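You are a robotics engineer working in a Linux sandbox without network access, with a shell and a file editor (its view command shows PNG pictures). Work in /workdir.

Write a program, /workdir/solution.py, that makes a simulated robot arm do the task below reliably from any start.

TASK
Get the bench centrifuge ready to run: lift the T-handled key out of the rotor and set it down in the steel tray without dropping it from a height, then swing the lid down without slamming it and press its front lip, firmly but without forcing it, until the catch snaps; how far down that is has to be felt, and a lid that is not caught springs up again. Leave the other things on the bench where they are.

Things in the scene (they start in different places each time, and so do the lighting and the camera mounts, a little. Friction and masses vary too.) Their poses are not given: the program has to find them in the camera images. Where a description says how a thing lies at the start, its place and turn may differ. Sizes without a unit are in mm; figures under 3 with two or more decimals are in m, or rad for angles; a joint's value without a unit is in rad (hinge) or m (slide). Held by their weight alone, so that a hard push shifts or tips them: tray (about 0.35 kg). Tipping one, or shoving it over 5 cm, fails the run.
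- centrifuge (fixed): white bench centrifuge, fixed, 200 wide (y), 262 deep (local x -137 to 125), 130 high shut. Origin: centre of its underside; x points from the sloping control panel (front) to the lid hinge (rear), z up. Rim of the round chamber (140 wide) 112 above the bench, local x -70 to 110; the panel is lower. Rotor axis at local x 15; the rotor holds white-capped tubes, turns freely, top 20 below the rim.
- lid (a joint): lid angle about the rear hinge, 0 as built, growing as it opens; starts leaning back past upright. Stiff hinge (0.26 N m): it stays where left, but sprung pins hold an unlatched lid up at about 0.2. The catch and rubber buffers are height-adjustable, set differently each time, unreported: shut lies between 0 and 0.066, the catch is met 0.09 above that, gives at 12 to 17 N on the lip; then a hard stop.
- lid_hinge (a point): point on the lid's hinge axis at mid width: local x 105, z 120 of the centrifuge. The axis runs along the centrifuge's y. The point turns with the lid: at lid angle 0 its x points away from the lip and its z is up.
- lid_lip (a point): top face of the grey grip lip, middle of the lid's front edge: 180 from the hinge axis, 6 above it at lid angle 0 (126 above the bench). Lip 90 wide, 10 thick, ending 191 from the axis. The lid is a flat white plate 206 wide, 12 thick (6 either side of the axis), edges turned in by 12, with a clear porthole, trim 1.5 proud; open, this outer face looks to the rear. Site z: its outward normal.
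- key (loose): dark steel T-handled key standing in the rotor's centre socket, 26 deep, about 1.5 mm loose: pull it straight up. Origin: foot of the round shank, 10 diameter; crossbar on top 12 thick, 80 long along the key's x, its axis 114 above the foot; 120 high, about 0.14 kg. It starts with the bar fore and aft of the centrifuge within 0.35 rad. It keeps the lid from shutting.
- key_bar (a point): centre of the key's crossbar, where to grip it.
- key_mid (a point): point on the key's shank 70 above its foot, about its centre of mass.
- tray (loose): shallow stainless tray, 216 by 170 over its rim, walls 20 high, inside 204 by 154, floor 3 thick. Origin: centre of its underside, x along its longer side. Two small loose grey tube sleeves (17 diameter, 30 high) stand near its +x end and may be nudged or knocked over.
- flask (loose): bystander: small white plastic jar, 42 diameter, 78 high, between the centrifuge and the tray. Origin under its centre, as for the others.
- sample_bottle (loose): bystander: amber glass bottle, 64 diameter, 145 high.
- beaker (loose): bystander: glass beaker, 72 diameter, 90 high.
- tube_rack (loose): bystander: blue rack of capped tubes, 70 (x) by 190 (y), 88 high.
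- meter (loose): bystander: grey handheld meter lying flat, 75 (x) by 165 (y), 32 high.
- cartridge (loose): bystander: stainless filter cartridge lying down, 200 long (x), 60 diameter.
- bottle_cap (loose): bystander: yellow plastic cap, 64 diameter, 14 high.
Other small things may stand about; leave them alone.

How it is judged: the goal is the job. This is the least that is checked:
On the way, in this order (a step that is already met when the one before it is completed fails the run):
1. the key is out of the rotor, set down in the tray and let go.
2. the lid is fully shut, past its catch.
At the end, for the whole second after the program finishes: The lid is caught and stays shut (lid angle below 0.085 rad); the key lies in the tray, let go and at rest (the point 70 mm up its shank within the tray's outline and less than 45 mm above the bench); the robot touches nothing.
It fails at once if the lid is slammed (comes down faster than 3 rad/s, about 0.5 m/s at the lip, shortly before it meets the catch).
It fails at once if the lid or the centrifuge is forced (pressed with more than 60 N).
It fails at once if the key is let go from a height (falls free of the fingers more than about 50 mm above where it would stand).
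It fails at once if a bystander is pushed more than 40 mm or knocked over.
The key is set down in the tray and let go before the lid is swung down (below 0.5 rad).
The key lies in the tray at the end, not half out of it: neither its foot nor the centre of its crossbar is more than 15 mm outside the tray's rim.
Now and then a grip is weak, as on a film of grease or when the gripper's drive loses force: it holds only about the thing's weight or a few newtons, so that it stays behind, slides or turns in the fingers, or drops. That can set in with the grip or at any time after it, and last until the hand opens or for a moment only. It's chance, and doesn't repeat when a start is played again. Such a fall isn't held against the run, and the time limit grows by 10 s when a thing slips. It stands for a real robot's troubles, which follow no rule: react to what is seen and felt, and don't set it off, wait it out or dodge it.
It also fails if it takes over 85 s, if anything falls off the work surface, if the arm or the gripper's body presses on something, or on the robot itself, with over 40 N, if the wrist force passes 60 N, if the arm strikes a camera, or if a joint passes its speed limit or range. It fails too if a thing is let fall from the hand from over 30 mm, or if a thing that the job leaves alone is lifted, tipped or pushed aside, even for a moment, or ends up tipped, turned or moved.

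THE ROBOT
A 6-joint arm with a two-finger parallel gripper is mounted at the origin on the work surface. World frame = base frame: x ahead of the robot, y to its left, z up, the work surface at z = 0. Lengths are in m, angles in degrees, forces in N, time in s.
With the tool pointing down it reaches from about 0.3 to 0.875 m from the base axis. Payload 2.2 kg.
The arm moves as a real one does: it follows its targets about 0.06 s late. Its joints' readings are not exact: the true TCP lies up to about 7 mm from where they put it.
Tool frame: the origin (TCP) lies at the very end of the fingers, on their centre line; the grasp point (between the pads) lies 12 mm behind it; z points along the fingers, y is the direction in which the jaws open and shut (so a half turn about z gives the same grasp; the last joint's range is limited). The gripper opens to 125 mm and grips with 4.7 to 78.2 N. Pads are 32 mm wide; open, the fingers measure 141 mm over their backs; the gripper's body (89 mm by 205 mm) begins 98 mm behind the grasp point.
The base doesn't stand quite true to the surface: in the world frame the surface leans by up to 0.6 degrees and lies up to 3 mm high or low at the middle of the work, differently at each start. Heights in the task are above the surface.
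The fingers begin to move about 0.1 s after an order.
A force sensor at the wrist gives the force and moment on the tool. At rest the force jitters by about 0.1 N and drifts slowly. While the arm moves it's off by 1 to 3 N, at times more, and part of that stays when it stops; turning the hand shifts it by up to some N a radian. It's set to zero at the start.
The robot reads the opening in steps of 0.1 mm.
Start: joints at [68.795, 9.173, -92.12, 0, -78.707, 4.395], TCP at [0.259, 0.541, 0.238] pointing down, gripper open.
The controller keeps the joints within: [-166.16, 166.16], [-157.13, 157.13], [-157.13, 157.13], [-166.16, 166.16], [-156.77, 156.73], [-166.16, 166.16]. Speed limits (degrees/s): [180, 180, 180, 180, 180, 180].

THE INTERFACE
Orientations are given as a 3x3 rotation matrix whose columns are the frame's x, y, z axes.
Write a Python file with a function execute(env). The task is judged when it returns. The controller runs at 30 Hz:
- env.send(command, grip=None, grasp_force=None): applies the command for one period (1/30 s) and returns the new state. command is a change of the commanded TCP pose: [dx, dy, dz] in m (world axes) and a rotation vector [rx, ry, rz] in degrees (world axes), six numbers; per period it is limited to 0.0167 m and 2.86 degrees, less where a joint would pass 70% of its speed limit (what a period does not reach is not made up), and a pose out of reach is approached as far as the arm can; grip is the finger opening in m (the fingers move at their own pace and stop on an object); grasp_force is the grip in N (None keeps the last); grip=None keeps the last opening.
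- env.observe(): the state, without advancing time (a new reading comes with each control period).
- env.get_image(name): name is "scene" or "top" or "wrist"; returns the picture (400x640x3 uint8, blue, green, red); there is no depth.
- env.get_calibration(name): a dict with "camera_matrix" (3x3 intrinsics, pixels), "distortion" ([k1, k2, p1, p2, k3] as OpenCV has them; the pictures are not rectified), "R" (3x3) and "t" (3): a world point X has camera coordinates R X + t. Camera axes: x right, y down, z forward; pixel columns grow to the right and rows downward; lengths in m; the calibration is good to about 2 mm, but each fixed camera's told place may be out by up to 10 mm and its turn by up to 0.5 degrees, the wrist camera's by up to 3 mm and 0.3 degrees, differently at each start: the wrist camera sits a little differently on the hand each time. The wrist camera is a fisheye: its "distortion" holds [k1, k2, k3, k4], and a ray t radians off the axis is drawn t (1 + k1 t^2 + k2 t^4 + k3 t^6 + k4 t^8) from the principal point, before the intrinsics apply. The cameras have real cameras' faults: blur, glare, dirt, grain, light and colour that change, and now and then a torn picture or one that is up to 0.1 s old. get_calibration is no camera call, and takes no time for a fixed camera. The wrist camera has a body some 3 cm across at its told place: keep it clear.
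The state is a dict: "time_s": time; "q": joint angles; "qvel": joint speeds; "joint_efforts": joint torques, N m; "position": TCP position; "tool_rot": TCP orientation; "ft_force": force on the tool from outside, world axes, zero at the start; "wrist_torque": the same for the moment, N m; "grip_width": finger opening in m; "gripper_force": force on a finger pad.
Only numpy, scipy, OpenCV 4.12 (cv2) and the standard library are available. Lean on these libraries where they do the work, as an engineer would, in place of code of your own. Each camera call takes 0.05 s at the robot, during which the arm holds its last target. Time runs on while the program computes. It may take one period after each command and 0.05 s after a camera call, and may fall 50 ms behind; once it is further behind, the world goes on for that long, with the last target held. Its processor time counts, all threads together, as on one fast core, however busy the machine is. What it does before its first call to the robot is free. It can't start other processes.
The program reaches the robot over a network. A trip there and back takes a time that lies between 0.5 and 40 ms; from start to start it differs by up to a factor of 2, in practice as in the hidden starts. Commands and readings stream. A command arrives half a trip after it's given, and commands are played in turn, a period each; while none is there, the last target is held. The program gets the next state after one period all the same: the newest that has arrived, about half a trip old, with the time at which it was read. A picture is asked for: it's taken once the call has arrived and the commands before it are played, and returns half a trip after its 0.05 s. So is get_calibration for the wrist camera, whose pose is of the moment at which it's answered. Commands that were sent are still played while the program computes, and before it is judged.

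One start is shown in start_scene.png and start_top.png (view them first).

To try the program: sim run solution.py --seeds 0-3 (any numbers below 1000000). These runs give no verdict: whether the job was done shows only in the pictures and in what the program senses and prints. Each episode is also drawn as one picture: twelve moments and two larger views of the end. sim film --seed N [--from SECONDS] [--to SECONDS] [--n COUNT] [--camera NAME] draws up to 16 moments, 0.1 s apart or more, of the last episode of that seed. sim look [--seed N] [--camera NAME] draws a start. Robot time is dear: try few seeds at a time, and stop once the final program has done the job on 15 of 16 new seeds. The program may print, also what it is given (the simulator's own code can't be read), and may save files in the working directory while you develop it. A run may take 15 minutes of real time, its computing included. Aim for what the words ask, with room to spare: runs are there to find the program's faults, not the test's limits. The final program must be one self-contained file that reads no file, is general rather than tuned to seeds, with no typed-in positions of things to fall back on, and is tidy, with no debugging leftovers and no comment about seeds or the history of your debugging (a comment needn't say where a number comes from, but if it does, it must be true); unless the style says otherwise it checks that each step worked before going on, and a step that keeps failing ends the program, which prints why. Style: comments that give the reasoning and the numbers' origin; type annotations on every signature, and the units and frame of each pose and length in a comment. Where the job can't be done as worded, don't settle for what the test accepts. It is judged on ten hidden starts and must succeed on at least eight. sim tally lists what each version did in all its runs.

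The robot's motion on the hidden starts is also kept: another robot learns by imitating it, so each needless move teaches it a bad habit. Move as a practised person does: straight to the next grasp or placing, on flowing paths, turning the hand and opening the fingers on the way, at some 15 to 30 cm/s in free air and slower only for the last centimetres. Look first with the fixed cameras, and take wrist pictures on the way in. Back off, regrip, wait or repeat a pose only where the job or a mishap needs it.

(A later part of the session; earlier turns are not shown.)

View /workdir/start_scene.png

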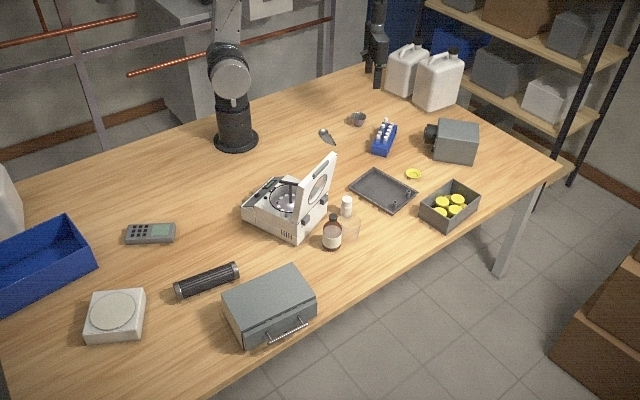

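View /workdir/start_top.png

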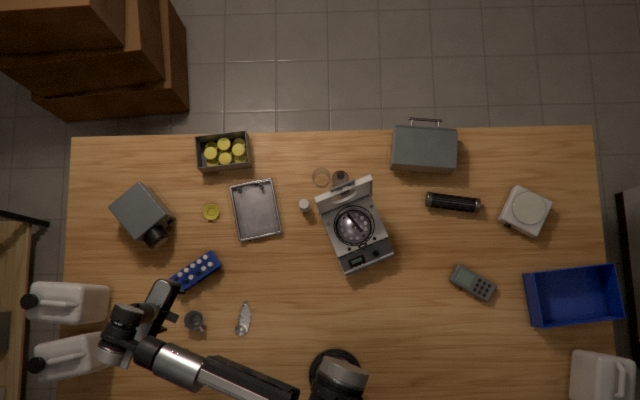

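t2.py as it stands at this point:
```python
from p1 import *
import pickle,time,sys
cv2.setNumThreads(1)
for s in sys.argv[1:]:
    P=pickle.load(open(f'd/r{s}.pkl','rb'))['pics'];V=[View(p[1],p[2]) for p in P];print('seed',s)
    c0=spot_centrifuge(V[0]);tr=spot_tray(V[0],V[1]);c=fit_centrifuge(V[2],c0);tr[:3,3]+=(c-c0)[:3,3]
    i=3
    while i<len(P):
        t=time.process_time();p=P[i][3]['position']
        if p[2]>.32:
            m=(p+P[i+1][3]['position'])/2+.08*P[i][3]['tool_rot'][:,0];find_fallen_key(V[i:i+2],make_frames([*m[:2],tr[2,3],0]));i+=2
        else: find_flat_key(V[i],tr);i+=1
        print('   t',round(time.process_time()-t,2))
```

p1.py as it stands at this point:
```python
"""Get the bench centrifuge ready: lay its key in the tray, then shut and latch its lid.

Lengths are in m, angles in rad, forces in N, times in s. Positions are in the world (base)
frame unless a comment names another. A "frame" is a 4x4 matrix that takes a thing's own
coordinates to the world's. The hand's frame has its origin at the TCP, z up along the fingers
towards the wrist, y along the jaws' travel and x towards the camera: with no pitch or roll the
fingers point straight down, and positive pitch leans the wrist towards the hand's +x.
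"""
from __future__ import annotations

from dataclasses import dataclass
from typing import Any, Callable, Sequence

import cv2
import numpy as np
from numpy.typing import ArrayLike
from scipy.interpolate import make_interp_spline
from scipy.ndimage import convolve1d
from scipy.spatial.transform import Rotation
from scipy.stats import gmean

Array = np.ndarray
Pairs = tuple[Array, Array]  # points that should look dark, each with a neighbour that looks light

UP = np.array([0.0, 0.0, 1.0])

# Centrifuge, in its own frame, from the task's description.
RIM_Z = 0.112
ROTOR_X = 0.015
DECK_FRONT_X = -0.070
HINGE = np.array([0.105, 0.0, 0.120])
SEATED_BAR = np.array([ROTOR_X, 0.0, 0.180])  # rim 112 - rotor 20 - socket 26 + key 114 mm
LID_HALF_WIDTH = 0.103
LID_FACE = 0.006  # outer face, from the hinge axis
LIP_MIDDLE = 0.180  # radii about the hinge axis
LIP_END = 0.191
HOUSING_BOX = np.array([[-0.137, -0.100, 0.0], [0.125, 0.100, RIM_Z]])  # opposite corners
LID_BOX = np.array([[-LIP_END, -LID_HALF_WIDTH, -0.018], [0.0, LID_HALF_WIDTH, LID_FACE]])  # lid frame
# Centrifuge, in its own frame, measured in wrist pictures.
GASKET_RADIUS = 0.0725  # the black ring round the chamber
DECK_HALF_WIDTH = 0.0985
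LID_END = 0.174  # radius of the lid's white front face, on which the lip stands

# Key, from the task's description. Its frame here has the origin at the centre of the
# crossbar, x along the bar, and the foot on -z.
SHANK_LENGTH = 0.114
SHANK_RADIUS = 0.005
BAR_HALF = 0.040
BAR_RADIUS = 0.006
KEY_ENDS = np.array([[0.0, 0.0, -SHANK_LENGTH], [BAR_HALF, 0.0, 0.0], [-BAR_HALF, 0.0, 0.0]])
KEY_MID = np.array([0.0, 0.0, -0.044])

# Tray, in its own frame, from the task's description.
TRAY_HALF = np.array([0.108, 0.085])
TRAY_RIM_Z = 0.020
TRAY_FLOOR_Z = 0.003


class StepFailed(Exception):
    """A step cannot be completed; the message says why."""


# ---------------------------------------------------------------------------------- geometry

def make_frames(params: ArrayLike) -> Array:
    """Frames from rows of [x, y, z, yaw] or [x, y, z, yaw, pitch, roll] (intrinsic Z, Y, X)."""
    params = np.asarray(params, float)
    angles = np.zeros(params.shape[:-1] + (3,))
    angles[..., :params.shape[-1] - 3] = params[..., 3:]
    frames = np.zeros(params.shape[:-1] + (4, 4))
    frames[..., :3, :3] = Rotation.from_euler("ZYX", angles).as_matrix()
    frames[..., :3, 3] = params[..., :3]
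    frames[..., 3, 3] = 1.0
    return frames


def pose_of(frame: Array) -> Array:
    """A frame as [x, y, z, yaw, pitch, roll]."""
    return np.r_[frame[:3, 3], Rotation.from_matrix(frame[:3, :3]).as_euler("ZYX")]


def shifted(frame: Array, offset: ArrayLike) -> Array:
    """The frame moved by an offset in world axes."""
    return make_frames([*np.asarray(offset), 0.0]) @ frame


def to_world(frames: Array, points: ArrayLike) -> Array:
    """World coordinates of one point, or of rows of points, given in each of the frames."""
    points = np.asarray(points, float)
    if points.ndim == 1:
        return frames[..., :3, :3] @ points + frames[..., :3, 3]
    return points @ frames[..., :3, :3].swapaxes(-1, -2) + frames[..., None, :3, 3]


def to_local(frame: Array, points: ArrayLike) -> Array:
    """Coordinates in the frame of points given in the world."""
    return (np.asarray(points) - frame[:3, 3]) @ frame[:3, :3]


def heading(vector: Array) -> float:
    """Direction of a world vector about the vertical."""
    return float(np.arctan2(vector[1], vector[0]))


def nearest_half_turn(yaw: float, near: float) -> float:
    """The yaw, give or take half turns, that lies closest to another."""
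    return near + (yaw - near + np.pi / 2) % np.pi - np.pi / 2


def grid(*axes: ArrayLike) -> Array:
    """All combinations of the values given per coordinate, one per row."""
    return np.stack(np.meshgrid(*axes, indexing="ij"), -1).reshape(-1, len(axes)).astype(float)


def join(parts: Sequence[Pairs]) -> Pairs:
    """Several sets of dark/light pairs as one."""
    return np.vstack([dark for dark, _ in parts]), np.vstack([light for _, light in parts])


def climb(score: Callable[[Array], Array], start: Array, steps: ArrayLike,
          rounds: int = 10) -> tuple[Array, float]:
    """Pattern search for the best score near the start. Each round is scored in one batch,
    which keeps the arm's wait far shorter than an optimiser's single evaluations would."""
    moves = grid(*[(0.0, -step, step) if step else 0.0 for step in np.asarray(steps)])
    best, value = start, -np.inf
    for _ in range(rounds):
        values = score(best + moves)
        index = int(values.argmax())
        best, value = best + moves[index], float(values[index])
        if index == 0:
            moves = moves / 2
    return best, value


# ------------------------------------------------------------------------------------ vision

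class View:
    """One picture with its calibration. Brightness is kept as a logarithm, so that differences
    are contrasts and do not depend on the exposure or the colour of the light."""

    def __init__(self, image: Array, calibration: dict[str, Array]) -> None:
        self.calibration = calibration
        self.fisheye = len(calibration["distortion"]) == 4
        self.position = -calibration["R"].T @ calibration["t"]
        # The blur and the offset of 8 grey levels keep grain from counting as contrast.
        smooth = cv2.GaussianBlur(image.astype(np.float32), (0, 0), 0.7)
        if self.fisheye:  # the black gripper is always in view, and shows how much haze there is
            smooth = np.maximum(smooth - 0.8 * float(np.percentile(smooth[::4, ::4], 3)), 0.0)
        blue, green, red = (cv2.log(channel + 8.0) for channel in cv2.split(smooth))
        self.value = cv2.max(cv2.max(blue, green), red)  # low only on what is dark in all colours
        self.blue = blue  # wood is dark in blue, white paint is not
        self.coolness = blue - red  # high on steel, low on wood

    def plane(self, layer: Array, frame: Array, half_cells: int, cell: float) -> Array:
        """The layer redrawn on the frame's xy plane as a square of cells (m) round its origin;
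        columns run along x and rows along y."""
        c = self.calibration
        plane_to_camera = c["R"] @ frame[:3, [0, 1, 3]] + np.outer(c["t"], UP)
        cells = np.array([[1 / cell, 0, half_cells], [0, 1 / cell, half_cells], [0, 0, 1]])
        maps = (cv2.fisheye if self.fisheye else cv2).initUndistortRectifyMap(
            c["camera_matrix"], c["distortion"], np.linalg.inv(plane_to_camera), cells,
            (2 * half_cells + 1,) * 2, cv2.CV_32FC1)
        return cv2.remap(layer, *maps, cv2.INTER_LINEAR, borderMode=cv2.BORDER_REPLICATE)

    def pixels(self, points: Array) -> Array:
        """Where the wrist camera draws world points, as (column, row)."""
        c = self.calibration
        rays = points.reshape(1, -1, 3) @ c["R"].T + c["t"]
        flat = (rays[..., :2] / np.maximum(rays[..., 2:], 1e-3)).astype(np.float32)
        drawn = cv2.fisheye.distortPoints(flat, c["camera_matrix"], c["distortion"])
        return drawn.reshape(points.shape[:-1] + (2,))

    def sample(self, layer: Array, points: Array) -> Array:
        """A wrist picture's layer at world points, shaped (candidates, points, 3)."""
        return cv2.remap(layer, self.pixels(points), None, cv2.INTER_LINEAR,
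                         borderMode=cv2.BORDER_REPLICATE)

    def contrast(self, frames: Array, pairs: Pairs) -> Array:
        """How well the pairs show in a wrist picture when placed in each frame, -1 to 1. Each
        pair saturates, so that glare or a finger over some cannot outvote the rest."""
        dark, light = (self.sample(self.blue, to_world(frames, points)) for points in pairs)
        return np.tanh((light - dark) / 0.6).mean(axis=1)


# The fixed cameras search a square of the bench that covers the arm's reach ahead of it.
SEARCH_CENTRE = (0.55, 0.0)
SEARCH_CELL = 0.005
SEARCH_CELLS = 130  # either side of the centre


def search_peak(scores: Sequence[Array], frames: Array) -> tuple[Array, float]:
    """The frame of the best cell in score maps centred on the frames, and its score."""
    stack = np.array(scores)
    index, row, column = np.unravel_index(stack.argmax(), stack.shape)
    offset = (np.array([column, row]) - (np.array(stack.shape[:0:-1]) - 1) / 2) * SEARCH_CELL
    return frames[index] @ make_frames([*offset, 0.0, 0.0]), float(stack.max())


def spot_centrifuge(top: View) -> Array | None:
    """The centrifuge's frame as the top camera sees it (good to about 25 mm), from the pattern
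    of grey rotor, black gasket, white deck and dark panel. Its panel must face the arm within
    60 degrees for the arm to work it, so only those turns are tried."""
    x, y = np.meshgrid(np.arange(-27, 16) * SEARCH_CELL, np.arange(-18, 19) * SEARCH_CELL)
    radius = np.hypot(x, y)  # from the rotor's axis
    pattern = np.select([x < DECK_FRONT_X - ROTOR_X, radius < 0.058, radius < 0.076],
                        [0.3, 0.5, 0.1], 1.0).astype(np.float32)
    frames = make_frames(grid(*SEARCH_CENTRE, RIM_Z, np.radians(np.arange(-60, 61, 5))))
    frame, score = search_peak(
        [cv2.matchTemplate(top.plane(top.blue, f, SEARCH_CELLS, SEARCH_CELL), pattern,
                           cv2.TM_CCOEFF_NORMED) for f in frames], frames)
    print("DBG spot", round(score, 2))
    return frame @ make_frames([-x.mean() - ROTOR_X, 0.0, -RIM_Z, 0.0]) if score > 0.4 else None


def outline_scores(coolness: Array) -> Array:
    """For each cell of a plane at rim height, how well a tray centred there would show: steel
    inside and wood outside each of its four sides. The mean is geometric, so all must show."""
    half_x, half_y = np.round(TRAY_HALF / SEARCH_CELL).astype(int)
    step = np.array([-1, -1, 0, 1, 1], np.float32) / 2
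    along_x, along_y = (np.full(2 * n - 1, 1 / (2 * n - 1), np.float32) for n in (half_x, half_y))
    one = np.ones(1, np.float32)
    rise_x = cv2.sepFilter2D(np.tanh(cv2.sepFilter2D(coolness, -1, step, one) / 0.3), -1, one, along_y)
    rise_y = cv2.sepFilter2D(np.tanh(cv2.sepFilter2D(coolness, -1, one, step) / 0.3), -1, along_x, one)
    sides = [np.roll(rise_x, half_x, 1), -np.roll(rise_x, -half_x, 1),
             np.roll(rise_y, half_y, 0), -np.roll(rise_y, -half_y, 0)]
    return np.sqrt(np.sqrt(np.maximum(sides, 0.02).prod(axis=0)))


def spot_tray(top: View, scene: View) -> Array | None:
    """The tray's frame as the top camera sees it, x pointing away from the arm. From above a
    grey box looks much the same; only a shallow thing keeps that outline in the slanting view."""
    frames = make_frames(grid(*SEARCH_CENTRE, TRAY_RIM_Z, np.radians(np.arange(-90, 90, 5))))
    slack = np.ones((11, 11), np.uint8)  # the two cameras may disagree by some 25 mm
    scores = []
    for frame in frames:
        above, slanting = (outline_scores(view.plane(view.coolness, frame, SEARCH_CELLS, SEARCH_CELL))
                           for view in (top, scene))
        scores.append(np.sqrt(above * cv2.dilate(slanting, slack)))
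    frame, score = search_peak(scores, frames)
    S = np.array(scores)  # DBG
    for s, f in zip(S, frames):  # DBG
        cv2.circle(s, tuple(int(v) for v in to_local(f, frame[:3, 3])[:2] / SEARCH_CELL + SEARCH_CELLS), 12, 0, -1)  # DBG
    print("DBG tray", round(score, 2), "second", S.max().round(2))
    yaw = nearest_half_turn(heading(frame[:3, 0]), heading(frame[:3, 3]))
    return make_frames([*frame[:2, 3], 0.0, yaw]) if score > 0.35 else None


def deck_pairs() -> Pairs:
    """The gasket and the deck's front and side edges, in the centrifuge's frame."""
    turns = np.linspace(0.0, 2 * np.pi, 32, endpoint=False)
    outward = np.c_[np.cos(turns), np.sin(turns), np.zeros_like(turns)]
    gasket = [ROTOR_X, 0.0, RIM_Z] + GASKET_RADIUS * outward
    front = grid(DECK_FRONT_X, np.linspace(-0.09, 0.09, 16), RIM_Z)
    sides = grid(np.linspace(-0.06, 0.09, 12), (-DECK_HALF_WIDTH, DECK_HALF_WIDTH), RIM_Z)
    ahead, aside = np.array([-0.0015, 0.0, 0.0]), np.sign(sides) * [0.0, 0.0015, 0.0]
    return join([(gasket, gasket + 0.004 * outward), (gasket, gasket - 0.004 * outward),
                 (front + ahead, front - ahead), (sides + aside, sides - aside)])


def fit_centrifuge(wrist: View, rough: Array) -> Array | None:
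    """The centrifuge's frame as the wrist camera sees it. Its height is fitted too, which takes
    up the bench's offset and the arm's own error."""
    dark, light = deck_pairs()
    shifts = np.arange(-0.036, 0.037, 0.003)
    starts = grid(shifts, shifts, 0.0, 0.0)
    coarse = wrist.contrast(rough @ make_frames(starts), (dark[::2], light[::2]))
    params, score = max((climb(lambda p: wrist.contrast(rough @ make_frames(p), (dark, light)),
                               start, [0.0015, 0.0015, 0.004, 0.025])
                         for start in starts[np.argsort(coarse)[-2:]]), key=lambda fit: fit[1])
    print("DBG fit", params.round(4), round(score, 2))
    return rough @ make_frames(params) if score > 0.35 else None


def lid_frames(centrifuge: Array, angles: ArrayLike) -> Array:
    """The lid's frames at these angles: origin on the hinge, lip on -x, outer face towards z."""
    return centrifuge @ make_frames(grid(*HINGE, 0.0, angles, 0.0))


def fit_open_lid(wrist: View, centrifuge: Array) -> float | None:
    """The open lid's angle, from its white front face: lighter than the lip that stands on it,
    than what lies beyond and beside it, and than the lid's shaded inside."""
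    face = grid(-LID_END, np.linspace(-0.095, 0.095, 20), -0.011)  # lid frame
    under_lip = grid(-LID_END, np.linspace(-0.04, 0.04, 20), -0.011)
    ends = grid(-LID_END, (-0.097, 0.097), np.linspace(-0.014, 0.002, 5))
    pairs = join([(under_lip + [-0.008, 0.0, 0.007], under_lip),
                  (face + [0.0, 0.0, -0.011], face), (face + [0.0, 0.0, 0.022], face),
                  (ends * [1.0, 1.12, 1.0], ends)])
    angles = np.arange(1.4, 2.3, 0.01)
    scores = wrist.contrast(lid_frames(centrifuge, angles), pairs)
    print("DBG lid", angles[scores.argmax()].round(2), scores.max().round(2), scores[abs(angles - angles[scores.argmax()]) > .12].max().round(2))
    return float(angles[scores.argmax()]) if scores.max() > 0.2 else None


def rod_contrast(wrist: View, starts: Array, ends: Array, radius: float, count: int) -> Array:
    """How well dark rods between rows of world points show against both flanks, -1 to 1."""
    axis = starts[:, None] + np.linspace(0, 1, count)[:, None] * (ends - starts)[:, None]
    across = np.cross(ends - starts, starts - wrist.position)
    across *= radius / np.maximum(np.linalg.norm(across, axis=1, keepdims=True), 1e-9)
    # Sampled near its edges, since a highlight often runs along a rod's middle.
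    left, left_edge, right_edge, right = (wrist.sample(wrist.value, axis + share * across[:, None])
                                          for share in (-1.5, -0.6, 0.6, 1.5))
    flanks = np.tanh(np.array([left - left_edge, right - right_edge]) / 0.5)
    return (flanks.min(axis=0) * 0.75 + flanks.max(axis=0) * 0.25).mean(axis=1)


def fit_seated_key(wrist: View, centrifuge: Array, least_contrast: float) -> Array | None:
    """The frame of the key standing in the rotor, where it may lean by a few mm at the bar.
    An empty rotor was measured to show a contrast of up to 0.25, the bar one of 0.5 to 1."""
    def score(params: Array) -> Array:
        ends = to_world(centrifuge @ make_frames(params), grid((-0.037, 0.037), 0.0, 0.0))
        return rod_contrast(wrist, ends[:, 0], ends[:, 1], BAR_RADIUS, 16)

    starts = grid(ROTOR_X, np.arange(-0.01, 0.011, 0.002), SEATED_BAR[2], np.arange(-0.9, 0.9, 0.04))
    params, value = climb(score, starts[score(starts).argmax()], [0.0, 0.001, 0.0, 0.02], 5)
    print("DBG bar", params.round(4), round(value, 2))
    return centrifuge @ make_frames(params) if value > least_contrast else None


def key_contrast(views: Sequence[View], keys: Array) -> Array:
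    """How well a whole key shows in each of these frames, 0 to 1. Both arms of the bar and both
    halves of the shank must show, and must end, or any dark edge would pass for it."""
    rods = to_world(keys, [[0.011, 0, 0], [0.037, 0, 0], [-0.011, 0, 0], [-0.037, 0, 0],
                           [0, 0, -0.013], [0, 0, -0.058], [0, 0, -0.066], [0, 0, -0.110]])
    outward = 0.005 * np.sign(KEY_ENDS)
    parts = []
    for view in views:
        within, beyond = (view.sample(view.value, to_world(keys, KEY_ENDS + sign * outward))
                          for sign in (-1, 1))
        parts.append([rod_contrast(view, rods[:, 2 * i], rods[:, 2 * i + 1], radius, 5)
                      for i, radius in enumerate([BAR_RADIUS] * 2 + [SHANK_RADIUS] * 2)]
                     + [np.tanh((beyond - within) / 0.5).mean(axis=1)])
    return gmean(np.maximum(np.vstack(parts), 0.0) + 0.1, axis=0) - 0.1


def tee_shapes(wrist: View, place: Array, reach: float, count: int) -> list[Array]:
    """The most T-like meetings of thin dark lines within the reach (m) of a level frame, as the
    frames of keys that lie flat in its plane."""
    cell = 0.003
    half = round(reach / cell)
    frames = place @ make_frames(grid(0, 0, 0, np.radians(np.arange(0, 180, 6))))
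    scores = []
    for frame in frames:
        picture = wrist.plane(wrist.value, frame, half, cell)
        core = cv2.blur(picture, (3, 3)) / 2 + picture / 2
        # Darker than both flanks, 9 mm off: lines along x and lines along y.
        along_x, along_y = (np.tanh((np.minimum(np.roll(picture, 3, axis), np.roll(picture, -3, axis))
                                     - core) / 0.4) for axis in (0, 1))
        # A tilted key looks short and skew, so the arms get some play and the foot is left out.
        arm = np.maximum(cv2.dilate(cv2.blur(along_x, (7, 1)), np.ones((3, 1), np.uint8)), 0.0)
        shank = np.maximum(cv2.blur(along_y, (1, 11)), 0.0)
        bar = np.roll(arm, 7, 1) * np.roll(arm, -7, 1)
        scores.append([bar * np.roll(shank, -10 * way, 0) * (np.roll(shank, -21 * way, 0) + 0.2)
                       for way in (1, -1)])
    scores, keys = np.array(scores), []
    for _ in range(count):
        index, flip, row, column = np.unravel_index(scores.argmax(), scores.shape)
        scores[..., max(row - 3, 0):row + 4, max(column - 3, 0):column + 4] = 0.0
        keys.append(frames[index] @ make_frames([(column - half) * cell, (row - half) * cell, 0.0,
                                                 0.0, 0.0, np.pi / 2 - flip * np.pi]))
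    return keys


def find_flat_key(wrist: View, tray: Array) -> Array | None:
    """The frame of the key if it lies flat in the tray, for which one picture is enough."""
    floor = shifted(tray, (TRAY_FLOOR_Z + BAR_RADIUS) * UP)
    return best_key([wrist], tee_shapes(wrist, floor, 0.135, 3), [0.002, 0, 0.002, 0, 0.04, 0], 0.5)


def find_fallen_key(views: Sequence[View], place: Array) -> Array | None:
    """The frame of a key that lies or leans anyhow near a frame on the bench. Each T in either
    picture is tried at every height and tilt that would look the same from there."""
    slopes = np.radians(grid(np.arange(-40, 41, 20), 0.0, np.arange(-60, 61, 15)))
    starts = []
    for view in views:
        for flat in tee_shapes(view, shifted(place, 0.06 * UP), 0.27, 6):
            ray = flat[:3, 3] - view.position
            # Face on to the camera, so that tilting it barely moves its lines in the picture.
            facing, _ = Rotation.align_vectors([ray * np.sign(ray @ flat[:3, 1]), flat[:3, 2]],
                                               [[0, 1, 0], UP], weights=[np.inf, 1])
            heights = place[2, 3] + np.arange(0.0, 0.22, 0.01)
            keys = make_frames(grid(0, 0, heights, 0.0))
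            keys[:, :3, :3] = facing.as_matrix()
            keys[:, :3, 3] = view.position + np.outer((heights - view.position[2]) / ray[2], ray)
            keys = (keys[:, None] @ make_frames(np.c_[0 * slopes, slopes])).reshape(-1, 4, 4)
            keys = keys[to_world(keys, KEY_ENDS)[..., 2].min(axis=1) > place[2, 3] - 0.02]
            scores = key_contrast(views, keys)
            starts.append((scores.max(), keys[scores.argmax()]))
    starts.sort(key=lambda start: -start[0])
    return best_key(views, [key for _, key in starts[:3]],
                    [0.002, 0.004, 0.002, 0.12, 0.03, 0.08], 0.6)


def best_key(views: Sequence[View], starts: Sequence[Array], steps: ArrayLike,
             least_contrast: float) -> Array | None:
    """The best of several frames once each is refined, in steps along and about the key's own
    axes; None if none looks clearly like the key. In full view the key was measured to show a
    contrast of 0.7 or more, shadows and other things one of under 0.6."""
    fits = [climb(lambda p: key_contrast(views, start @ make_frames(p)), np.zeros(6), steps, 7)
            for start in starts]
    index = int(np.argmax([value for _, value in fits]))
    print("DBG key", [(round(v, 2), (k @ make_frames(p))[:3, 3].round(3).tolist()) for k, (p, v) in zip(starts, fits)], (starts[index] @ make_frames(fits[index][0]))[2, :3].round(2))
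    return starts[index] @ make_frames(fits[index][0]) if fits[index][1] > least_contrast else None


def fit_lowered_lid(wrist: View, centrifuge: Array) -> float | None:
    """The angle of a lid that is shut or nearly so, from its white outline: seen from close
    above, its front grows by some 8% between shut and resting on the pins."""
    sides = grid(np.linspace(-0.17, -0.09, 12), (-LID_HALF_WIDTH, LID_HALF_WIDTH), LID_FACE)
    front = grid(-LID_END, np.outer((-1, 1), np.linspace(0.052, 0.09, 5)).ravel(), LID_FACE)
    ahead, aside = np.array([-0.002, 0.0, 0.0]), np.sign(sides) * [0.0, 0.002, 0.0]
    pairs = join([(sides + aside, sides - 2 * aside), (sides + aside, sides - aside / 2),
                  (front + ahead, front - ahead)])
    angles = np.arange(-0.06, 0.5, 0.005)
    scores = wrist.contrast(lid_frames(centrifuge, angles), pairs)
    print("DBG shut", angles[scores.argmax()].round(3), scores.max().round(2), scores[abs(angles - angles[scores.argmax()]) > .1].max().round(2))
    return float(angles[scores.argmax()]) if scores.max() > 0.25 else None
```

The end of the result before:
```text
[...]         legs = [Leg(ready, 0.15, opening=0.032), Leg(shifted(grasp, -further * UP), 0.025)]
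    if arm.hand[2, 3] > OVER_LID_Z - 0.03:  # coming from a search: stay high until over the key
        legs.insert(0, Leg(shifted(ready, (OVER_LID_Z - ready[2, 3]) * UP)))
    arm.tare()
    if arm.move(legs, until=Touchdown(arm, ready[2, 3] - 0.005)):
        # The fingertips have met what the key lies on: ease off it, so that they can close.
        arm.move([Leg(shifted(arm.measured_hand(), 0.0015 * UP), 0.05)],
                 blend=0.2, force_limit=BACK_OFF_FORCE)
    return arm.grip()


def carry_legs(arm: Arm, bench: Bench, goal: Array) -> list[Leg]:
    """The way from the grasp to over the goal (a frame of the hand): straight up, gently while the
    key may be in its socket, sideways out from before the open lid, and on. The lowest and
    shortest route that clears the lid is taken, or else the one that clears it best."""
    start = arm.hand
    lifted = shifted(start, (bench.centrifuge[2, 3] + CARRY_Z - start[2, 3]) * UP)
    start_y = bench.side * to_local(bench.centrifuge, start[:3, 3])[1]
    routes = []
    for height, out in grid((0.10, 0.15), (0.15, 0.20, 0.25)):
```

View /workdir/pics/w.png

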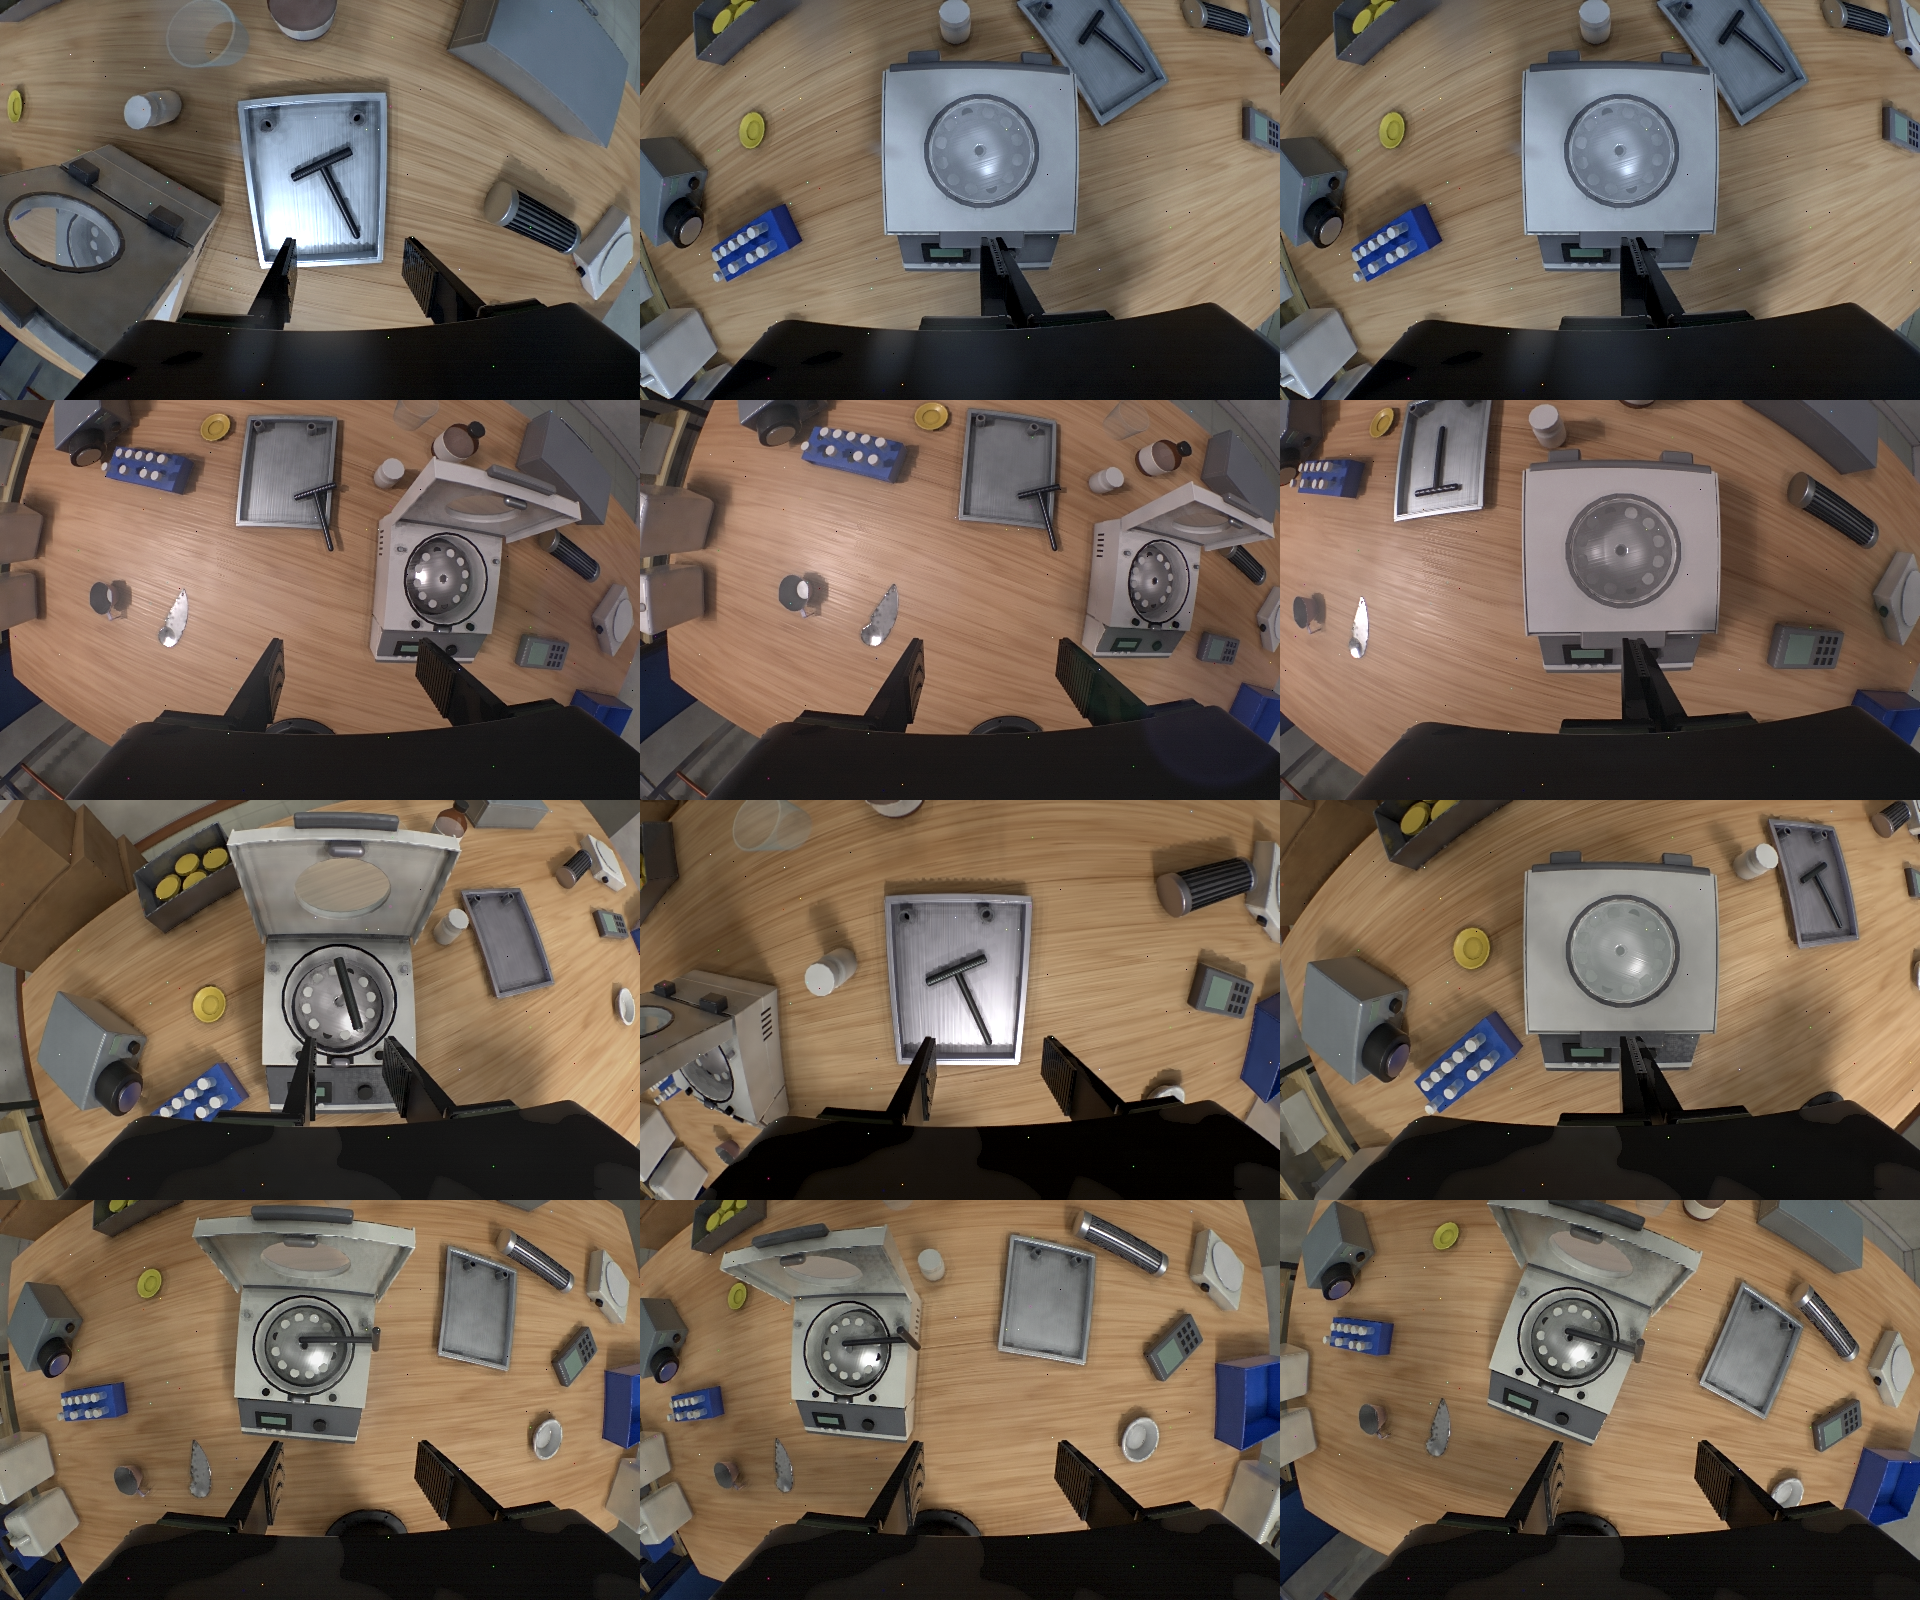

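```bash
cd /workdir; cp p1.py p1_old.py; python3 - <<'E'
def rep(a,b):
    global s
    assert a in s,a
    s=s.replace(a,b)
s=open('p1.py').read()
rep('''    slopes = np.radians(grid(np.arange(-40, 41, 20), 0.0, np.arange(-60, 61, 15)))
''','''    about_bar = make_frames(grid(0, 0, 0, 0, 0, np.radians(np.arange(-60, 61, 15))))
    about_shank = make_frames(grid(0, 0, 0, np.radians(np.arange(-75, 76, 15))))
    tilts = (about_bar[:, None] @ about_shank).reshape(-1, 4, 4)
''')
rep("make_frames(np.c_[0 * slopes, slopes])","tilts")
rep("bar = np.roll(arm, 7, 1) * np.roll(arm, -7, 1)","bar = np.roll(arm + 0.1, 7, 1) * np.roll(arm + 0.1, -7, 1)")
open('p1.py','w').write(s)
E
t(){ OMP_NUM_THREADS=1 python3 t2.py 11f 9c 10e 6b 1 4 | grep -E 'seed|key|  t' | paste -s | sed 's/DBG key/\n/g;s/seed/\nseed/g' | cut -c1-150; }; t
python3 - <<'E'
s=open('/workdir/p1.py').read()
s=s.replace("        self.value = cv2.max(cv2.max(blue, green), red)  # low only on what is dark in all colours\n","""        # Low only on what is dark in all colours; the opening wipes thin glints off the key.
        self.value = cv2.morphologyEx(cv2.max(cv2.max(blue, green), red), cv2.MORPH_OPEN,
                                      np.ones((3, 3), np.uint8))
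""");open('/workdir/p1.py','w').write(s)
E
t
```

```text

seed 11f	
 [(0.45, [0.437, 0.031, 0.064]), (0.49, [0.438, 0.034, 0.085]), (0.33, [0.454, 0.138, 0.067])] [0.17 0.56 0.81]	   t 0.48	
 [(0.32, [0.457, -0.558, 0.015]), (0.33, [0.457, -0.566, 0.003]), (0.28, [0.445, -0.556, -0.003])] [-0.4   0.23 -0.89]	   t 0.48	
 [(0.49, [0.436, 0.042, 0.179]), (0.35, [0.441, 0.028, 0.058]), (0.47, [0.435, 0.042, 0.177])] [ 0.47 -0.01  0.88]	   t 0.47	
seed 9c	
 [(0.53, [0.533, 0.144, 0.004]), (0.48, [0.535, 0.14, 0.012]), (0.39, [0.515, 0.142, 0.059])] [-0.53  0.79 -0.29]	   t 0.44	
 [(0.64, [0.534, 0.143, 0.003]), (0.71, [0.533, 0.149, 0.024]), (0.37, [0.491, 0.106, 0.029])] [-0.04  1.   -0.08]	   t 0.45	
 [(0.72, [0.53, 0.149, 0.018]), (0.74, [0.529, 0.147, 0.026]), (0.74, [0.529, 0.147, 0.026])] [-0.19  0.97 -0.15]	   t 0.44	
 [(0.92, [0.494, 0.2, 0.011]), (0.67, [0.477, 0.265, 0.011]), (0.67, [0.477, 0.265, 0.011])] [ 0. -1.  0.]	   t 0.03	
 [(0.91, [0.487, 0.196, 0.011]), (0.91, [0.487, 0.196, 0.011]), (0.18, [0.633, 0.347, 0.011])] [ 0. -1.  0.]	   t 0.03	
seed 10e	
 [(0.88, [0.505, 0.076, 0.117]), (0.88, [0.506, 0.076, 0.119]), (0.59, [0.505, 0.081, 0.092])] [-0.57  0.82 -0.02]	   t 0.46	
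 [(0.85, [0.461, -0.234, 0.01]), (0.44, [0.449, -0.172, 0.01]), (0.42, [0.438, -0.243, 0.01])] [ 0. -1.  0.]	   t 0.03	
 [(0.64, [0.466, -0.222, 0.01]), (0.47, [0.453, -0.155, 0.01]), (0.46, [0.451, -0.156, 0.01])] [ 0. -1.  0.]	   t 0.03	
seed 6b	
 [(0.92, [0.54, -0.091, 0.034]), (0.92, [0.54, -0.091, 0.035]), (0.92, [0.54, -0.091, 0.035])] [ 0.06 -0.97  0.24]	   t 0.46	
 [(0.84, [0.45, -0.169, 0.014]), (0.43, [0.439, -0.244, 0.014]), (0.44, [0.443, -0.242, 0.014])] [ 0. -1.  0.]	   t 0.03	
 [(0.91, [0.456, -0.165, 0.014]), (0.45, [0.459, -0.082, 0.014]), (0.59, [0.452, -0.233, 0.014])] [ 0. -1.  0.]	   t 0.03	
seed 1	
 [(0.82, [0.632, 0.328, 0.011]), (0.34, [0.504, 0.292, 0.011]), (0.19, [0.637, 0.251, 0.011])] [0. 1. 0.]	   t 0.03	
 [(0.81, [0.631, 0.326, 0.011]), (0.37, [0.504, 0.293, 0.011]), (0.34, [0.659, 0.258, 0.011])] [-0.  1.  0.]	   t 0.03	
 [(0.82, [0.631, 0.328, 0.011]), (0.38, [0.501, 0.296, 0.011]), (0.21, [0.624, 0.392, 0.011])] [0. 1. 0.]	   t 0.03	
 [(0.78, [0.632, 0.328, 0.011]), (0.23, [0.625, 0.399, 0.011]), (0.35, [0.502, 0.294, 0.011])] [0. 1. 0.]	   t 0.03	
 [(0.7, [0.626, 0.327, 0.009]), (0.69, [0.623, 0.328, 0.03]), (0.39, [0.499, 0.292, 0.021])] [0.01 1.   0.06]	   t 0.44	
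 [(0.83, [0.627, 0.327, 0.013]), (0.46, [0.501, 0.289, 0.018]), (0.59, [0.495, 0.287, -0.006])] [-0.06  0.99  0.12]	   t 0.43	
seed 4	
 [(0.89, [0.516, -0.11, 0.012]), (0.43, [0.412, -0.021, 0.012]), (0.43, [0.414, -0.021, 0.012])] [0. 1. 0.]	   t 0.02	
 [(0.87, [0.515, -0.11, 0.012]), (0.43, [0.414, -0.022, 0.012]), (0.43, [0.414, -0.022, 0.012])] [-0.  1.  0.]	   t 0.02	
 [(0.89, [0.521, -0.11, 0.012]), (0.43, [0.411, -0.021, 0.012]), (0.43, [0.413, -0.022, 0.012])] [-0.  1.  0.]	   t 0.02	
 [(0.91, [0.516, -0.111, 0.012]), (0.43, [0.412, -0.021, 0.012]), (0.43, [0.413, -0.022, 0.012])] [0. 1. 0.]	   t 0.02	
 [(0.87, [0.514, -0.108, 0.018]), (0.86, [0.514, -0.108, 0.012]), (0.39, [0.394, -0.13, 0.017])] [0.06 0.99 0.13]	   t 0.42	
 [(0.78, [0.521, -0.107, 0.006]), (0.82, [0.516, -0.11, 0.004]), (0.39, [0.396, -0.13, 0.027])] [ 0.02  0.99 -0.14]	   t 0.43	
 [(0.29, [0.46, 0.468, 0.028]), (0.26, [0.397, 0.261, 0.119]), (0.31, [0.36, 0.346, 0.071])] [-0.02 -0.99 -0.11]	   t 0.44	
 [(0.4, [0.465, 0.33, 0.112]), (0.3, [0.463, 0.328, 0.11]), (0.34, [0.437, 0.284, 0.061])] [ 0.03  0.89 -0.45]	   t 0.44

seed 11f	
 [(0.5, [0.438, 0.031, 0.068]), (0.5, [0.437, 0.031, 0.069]), (0.46, [0.437, 0.031, 0.067])] [0.15 0.6  0.79]	   t 0.45	
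 [(0.26, [0.447, -0.552, -0.001]), (0.28, [0.413, -0.559, 0.032]), (0.31, [0.457, -0.567, 0.0])] [-0.39  0.23 -0.89]	   t 0.44	
 [(0.54, [0.434, 0.043, 0.169]), (0.36, [0.442, 0.028, 0.057]), (0.54, [0.435, 0.04, 0.166])] [ 0.35 -0.09  0.93]	   t 0.45	
seed 9c	
 [(0.68, [0.531, 0.148, 0.017]), (0.69, [0.531, 0.148, 0.015]), (0.47, [0.525, 0.148, 0.028])] [-0.27  0.95 -0.18]	   t 0.44	
 [(0.75, [0.533, 0.149, 0.027]), (0.75, [0.533, 0.149, 0.026]), (0.75, [0.534, 0.148, 0.026])] [ 0.01  1.   -0.04]	   t 0.43	
 [(0.75, [0.528, 0.147, 0.025]), (0.74, [0.529, 0.147, 0.025]), (0.74, [0.529, 0.147, 0.025])] [-0.21  0.97 -0.14]	   t 0.43	
 [(0.92, [0.494, 0.2, 0.011]), (0.67, [0.478, 0.265, 0.011]), (0.67, [0.477, 0.265, 0.011])] [ 0. -1.  0.]	   t 0.02	
 [(0.92, [0.487, 0.196, 0.011]), (0.91, [0.487, 0.196, 0.011]), (0.54, [0.474, 0.265, 0.011])] [ 0. -1.  0.]	   t 0.02	
seed 10e	
 [(0.87, [0.506, 0.076, 0.118]), (0.87, [0.506, 0.076, 0.118]), (0.41, [0.505, 0.136, 0.073])] [-0.56  0.83 -0.01]	   t 0.43	
 [(0.85, [0.461, -0.234, 0.01]), (0.44, [0.449, -0.172, 0.01]), (0.46, [0.449, -0.166, 0.01])] [ 0. -1.  0.]	   t 0.03	
 [(0.6, [0.466, -0.222, 0.01]), (0.45, [0.454, -0.155, 0.01]), (0.45, [0.453, -0.155, 0.01])] [ 0. -1.  0.]	   t 0.03	
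seed 6b	
 [(0.92, [0.54, -0.091, 0.034]), (0.92, [0.54, -0.091, 0.035]), (0.92, [0.54, -0.091, 0.035])] [ 0.04 -0.97  0.23]	   t 0.44	
 [(0.84, [0.45, -0.169, 0.014]), (0.44, [0.442, -0.242, 0.014]), (0.44, [0.443, -0.242, 0.014])] [ 0. -1.  0.]	   t 0.03	
 [(0.91, [0.456, -0.165, 0.014]), (0.6, [0.453, -0.234, 0.014]), (0.46, [0.462, -0.085, 0.014])] [ 0. -1.  0.]	   t 0.03	
seed 1	
 [(0.83, [0.633, 0.328, 0.011]), (0.4, [0.504, 0.293, 0.011]), (0.23, [0.622, 0.4, 0.011])] [0. 1. 0.]	   t 0.02	
 [(0.82, [0.631, 0.327, 0.011]), (0.35, [0.504, 0.287, 0.011]), (0.32, [0.66, 0.258, 0.011])] [-0.  1.  0.]	   t 0.02	
 [(0.84, [0.631, 0.329, 0.011]), (0.41, [0.501, 0.296, 0.011]), (0.23, [0.621, 0.389, 0.011])] [0. 1. 0.]	   t 0.02	
 [(0.79, [0.632, 0.329, 0.011]), (0.22, [0.625, 0.399, 0.011]), (0.38, [0.503, 0.294, 0.011])] [0. 1. 0.]	   t 0.02	
 [(0.77, [0.626, 0.327, 0.011]), (0.76, [0.626, 0.327, 0.017]), (0.4, [0.499, 0.291, 0.02])] [0.1  0.99 0.1 ]	   t 0.45	
 [(0.86, [0.628, 0.327, 0.01]), (0.85, [0.628, 0.327, 0.001]), (0.6, [0.496, 0.287, -0.005])] [0.09 0.99 0.08]	   t 0.49	
seed 4	
 [(0.91, [0.516, -0.11, 0.012]), (0.44, [0.414, -0.021, 0.012]), (0.44, [0.414, -0.021, 0.012])] [0. 1. 0.]	   t 0.03	
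 [(0.9, [0.515, -0.109, 0.012]), (0.44, [0.414, -0.022, 0.012]), (0.44, [0.414, -0.022, 0.012])] [-0.  1.  0.]	   t 0.03	
 [(0.92, [0.515, -0.11, 0.012]), (0.44, [0.413, -0.022, 0.012]), (0.44, [0.413, -0.022, 0.012])] [-0.  1.  0.]	   t 0.03	
 [(0.92, [0.515, -0.111, 0.012]), (0.44, [0.414, -0.022, 0.012]), (0.44, [0.413, -0.022, 0.012])] [-0.  1.  0.]	   t 0.03	
 [(0.9, [0.515, -0.108, 0.014]), (0.9, [0.515, -0.108, 0.013]), (0.39, [0.394, -0.13, 0.011])] [0.07 0.99 0.08]	   t 0.45	
 [(0.88, [0.515, -0.109, 0.019]), (0.86, [0.515, -0.109, 0.002]), (0.41, [0.399, -0.132, 0.041])] [-0.03  1.    0.09]	   t 0.46	
 [(0.34, [0.399, 0.329, 0.081]), (0.28, [0.46, 0.468, 0.028]), (0.29, [0.362, 0.346, 0.079])] [ 0.07 -0.82 -0.56]	   t 0.47	
 [(0.44, [0.464, 0.329, 0.111]), (0.4, [0.465, 0.329, 0.111]), (0.39, [0.465, 0.324, 0.102])] [-0.08  0.74 -0.66]	   t 0.46
```

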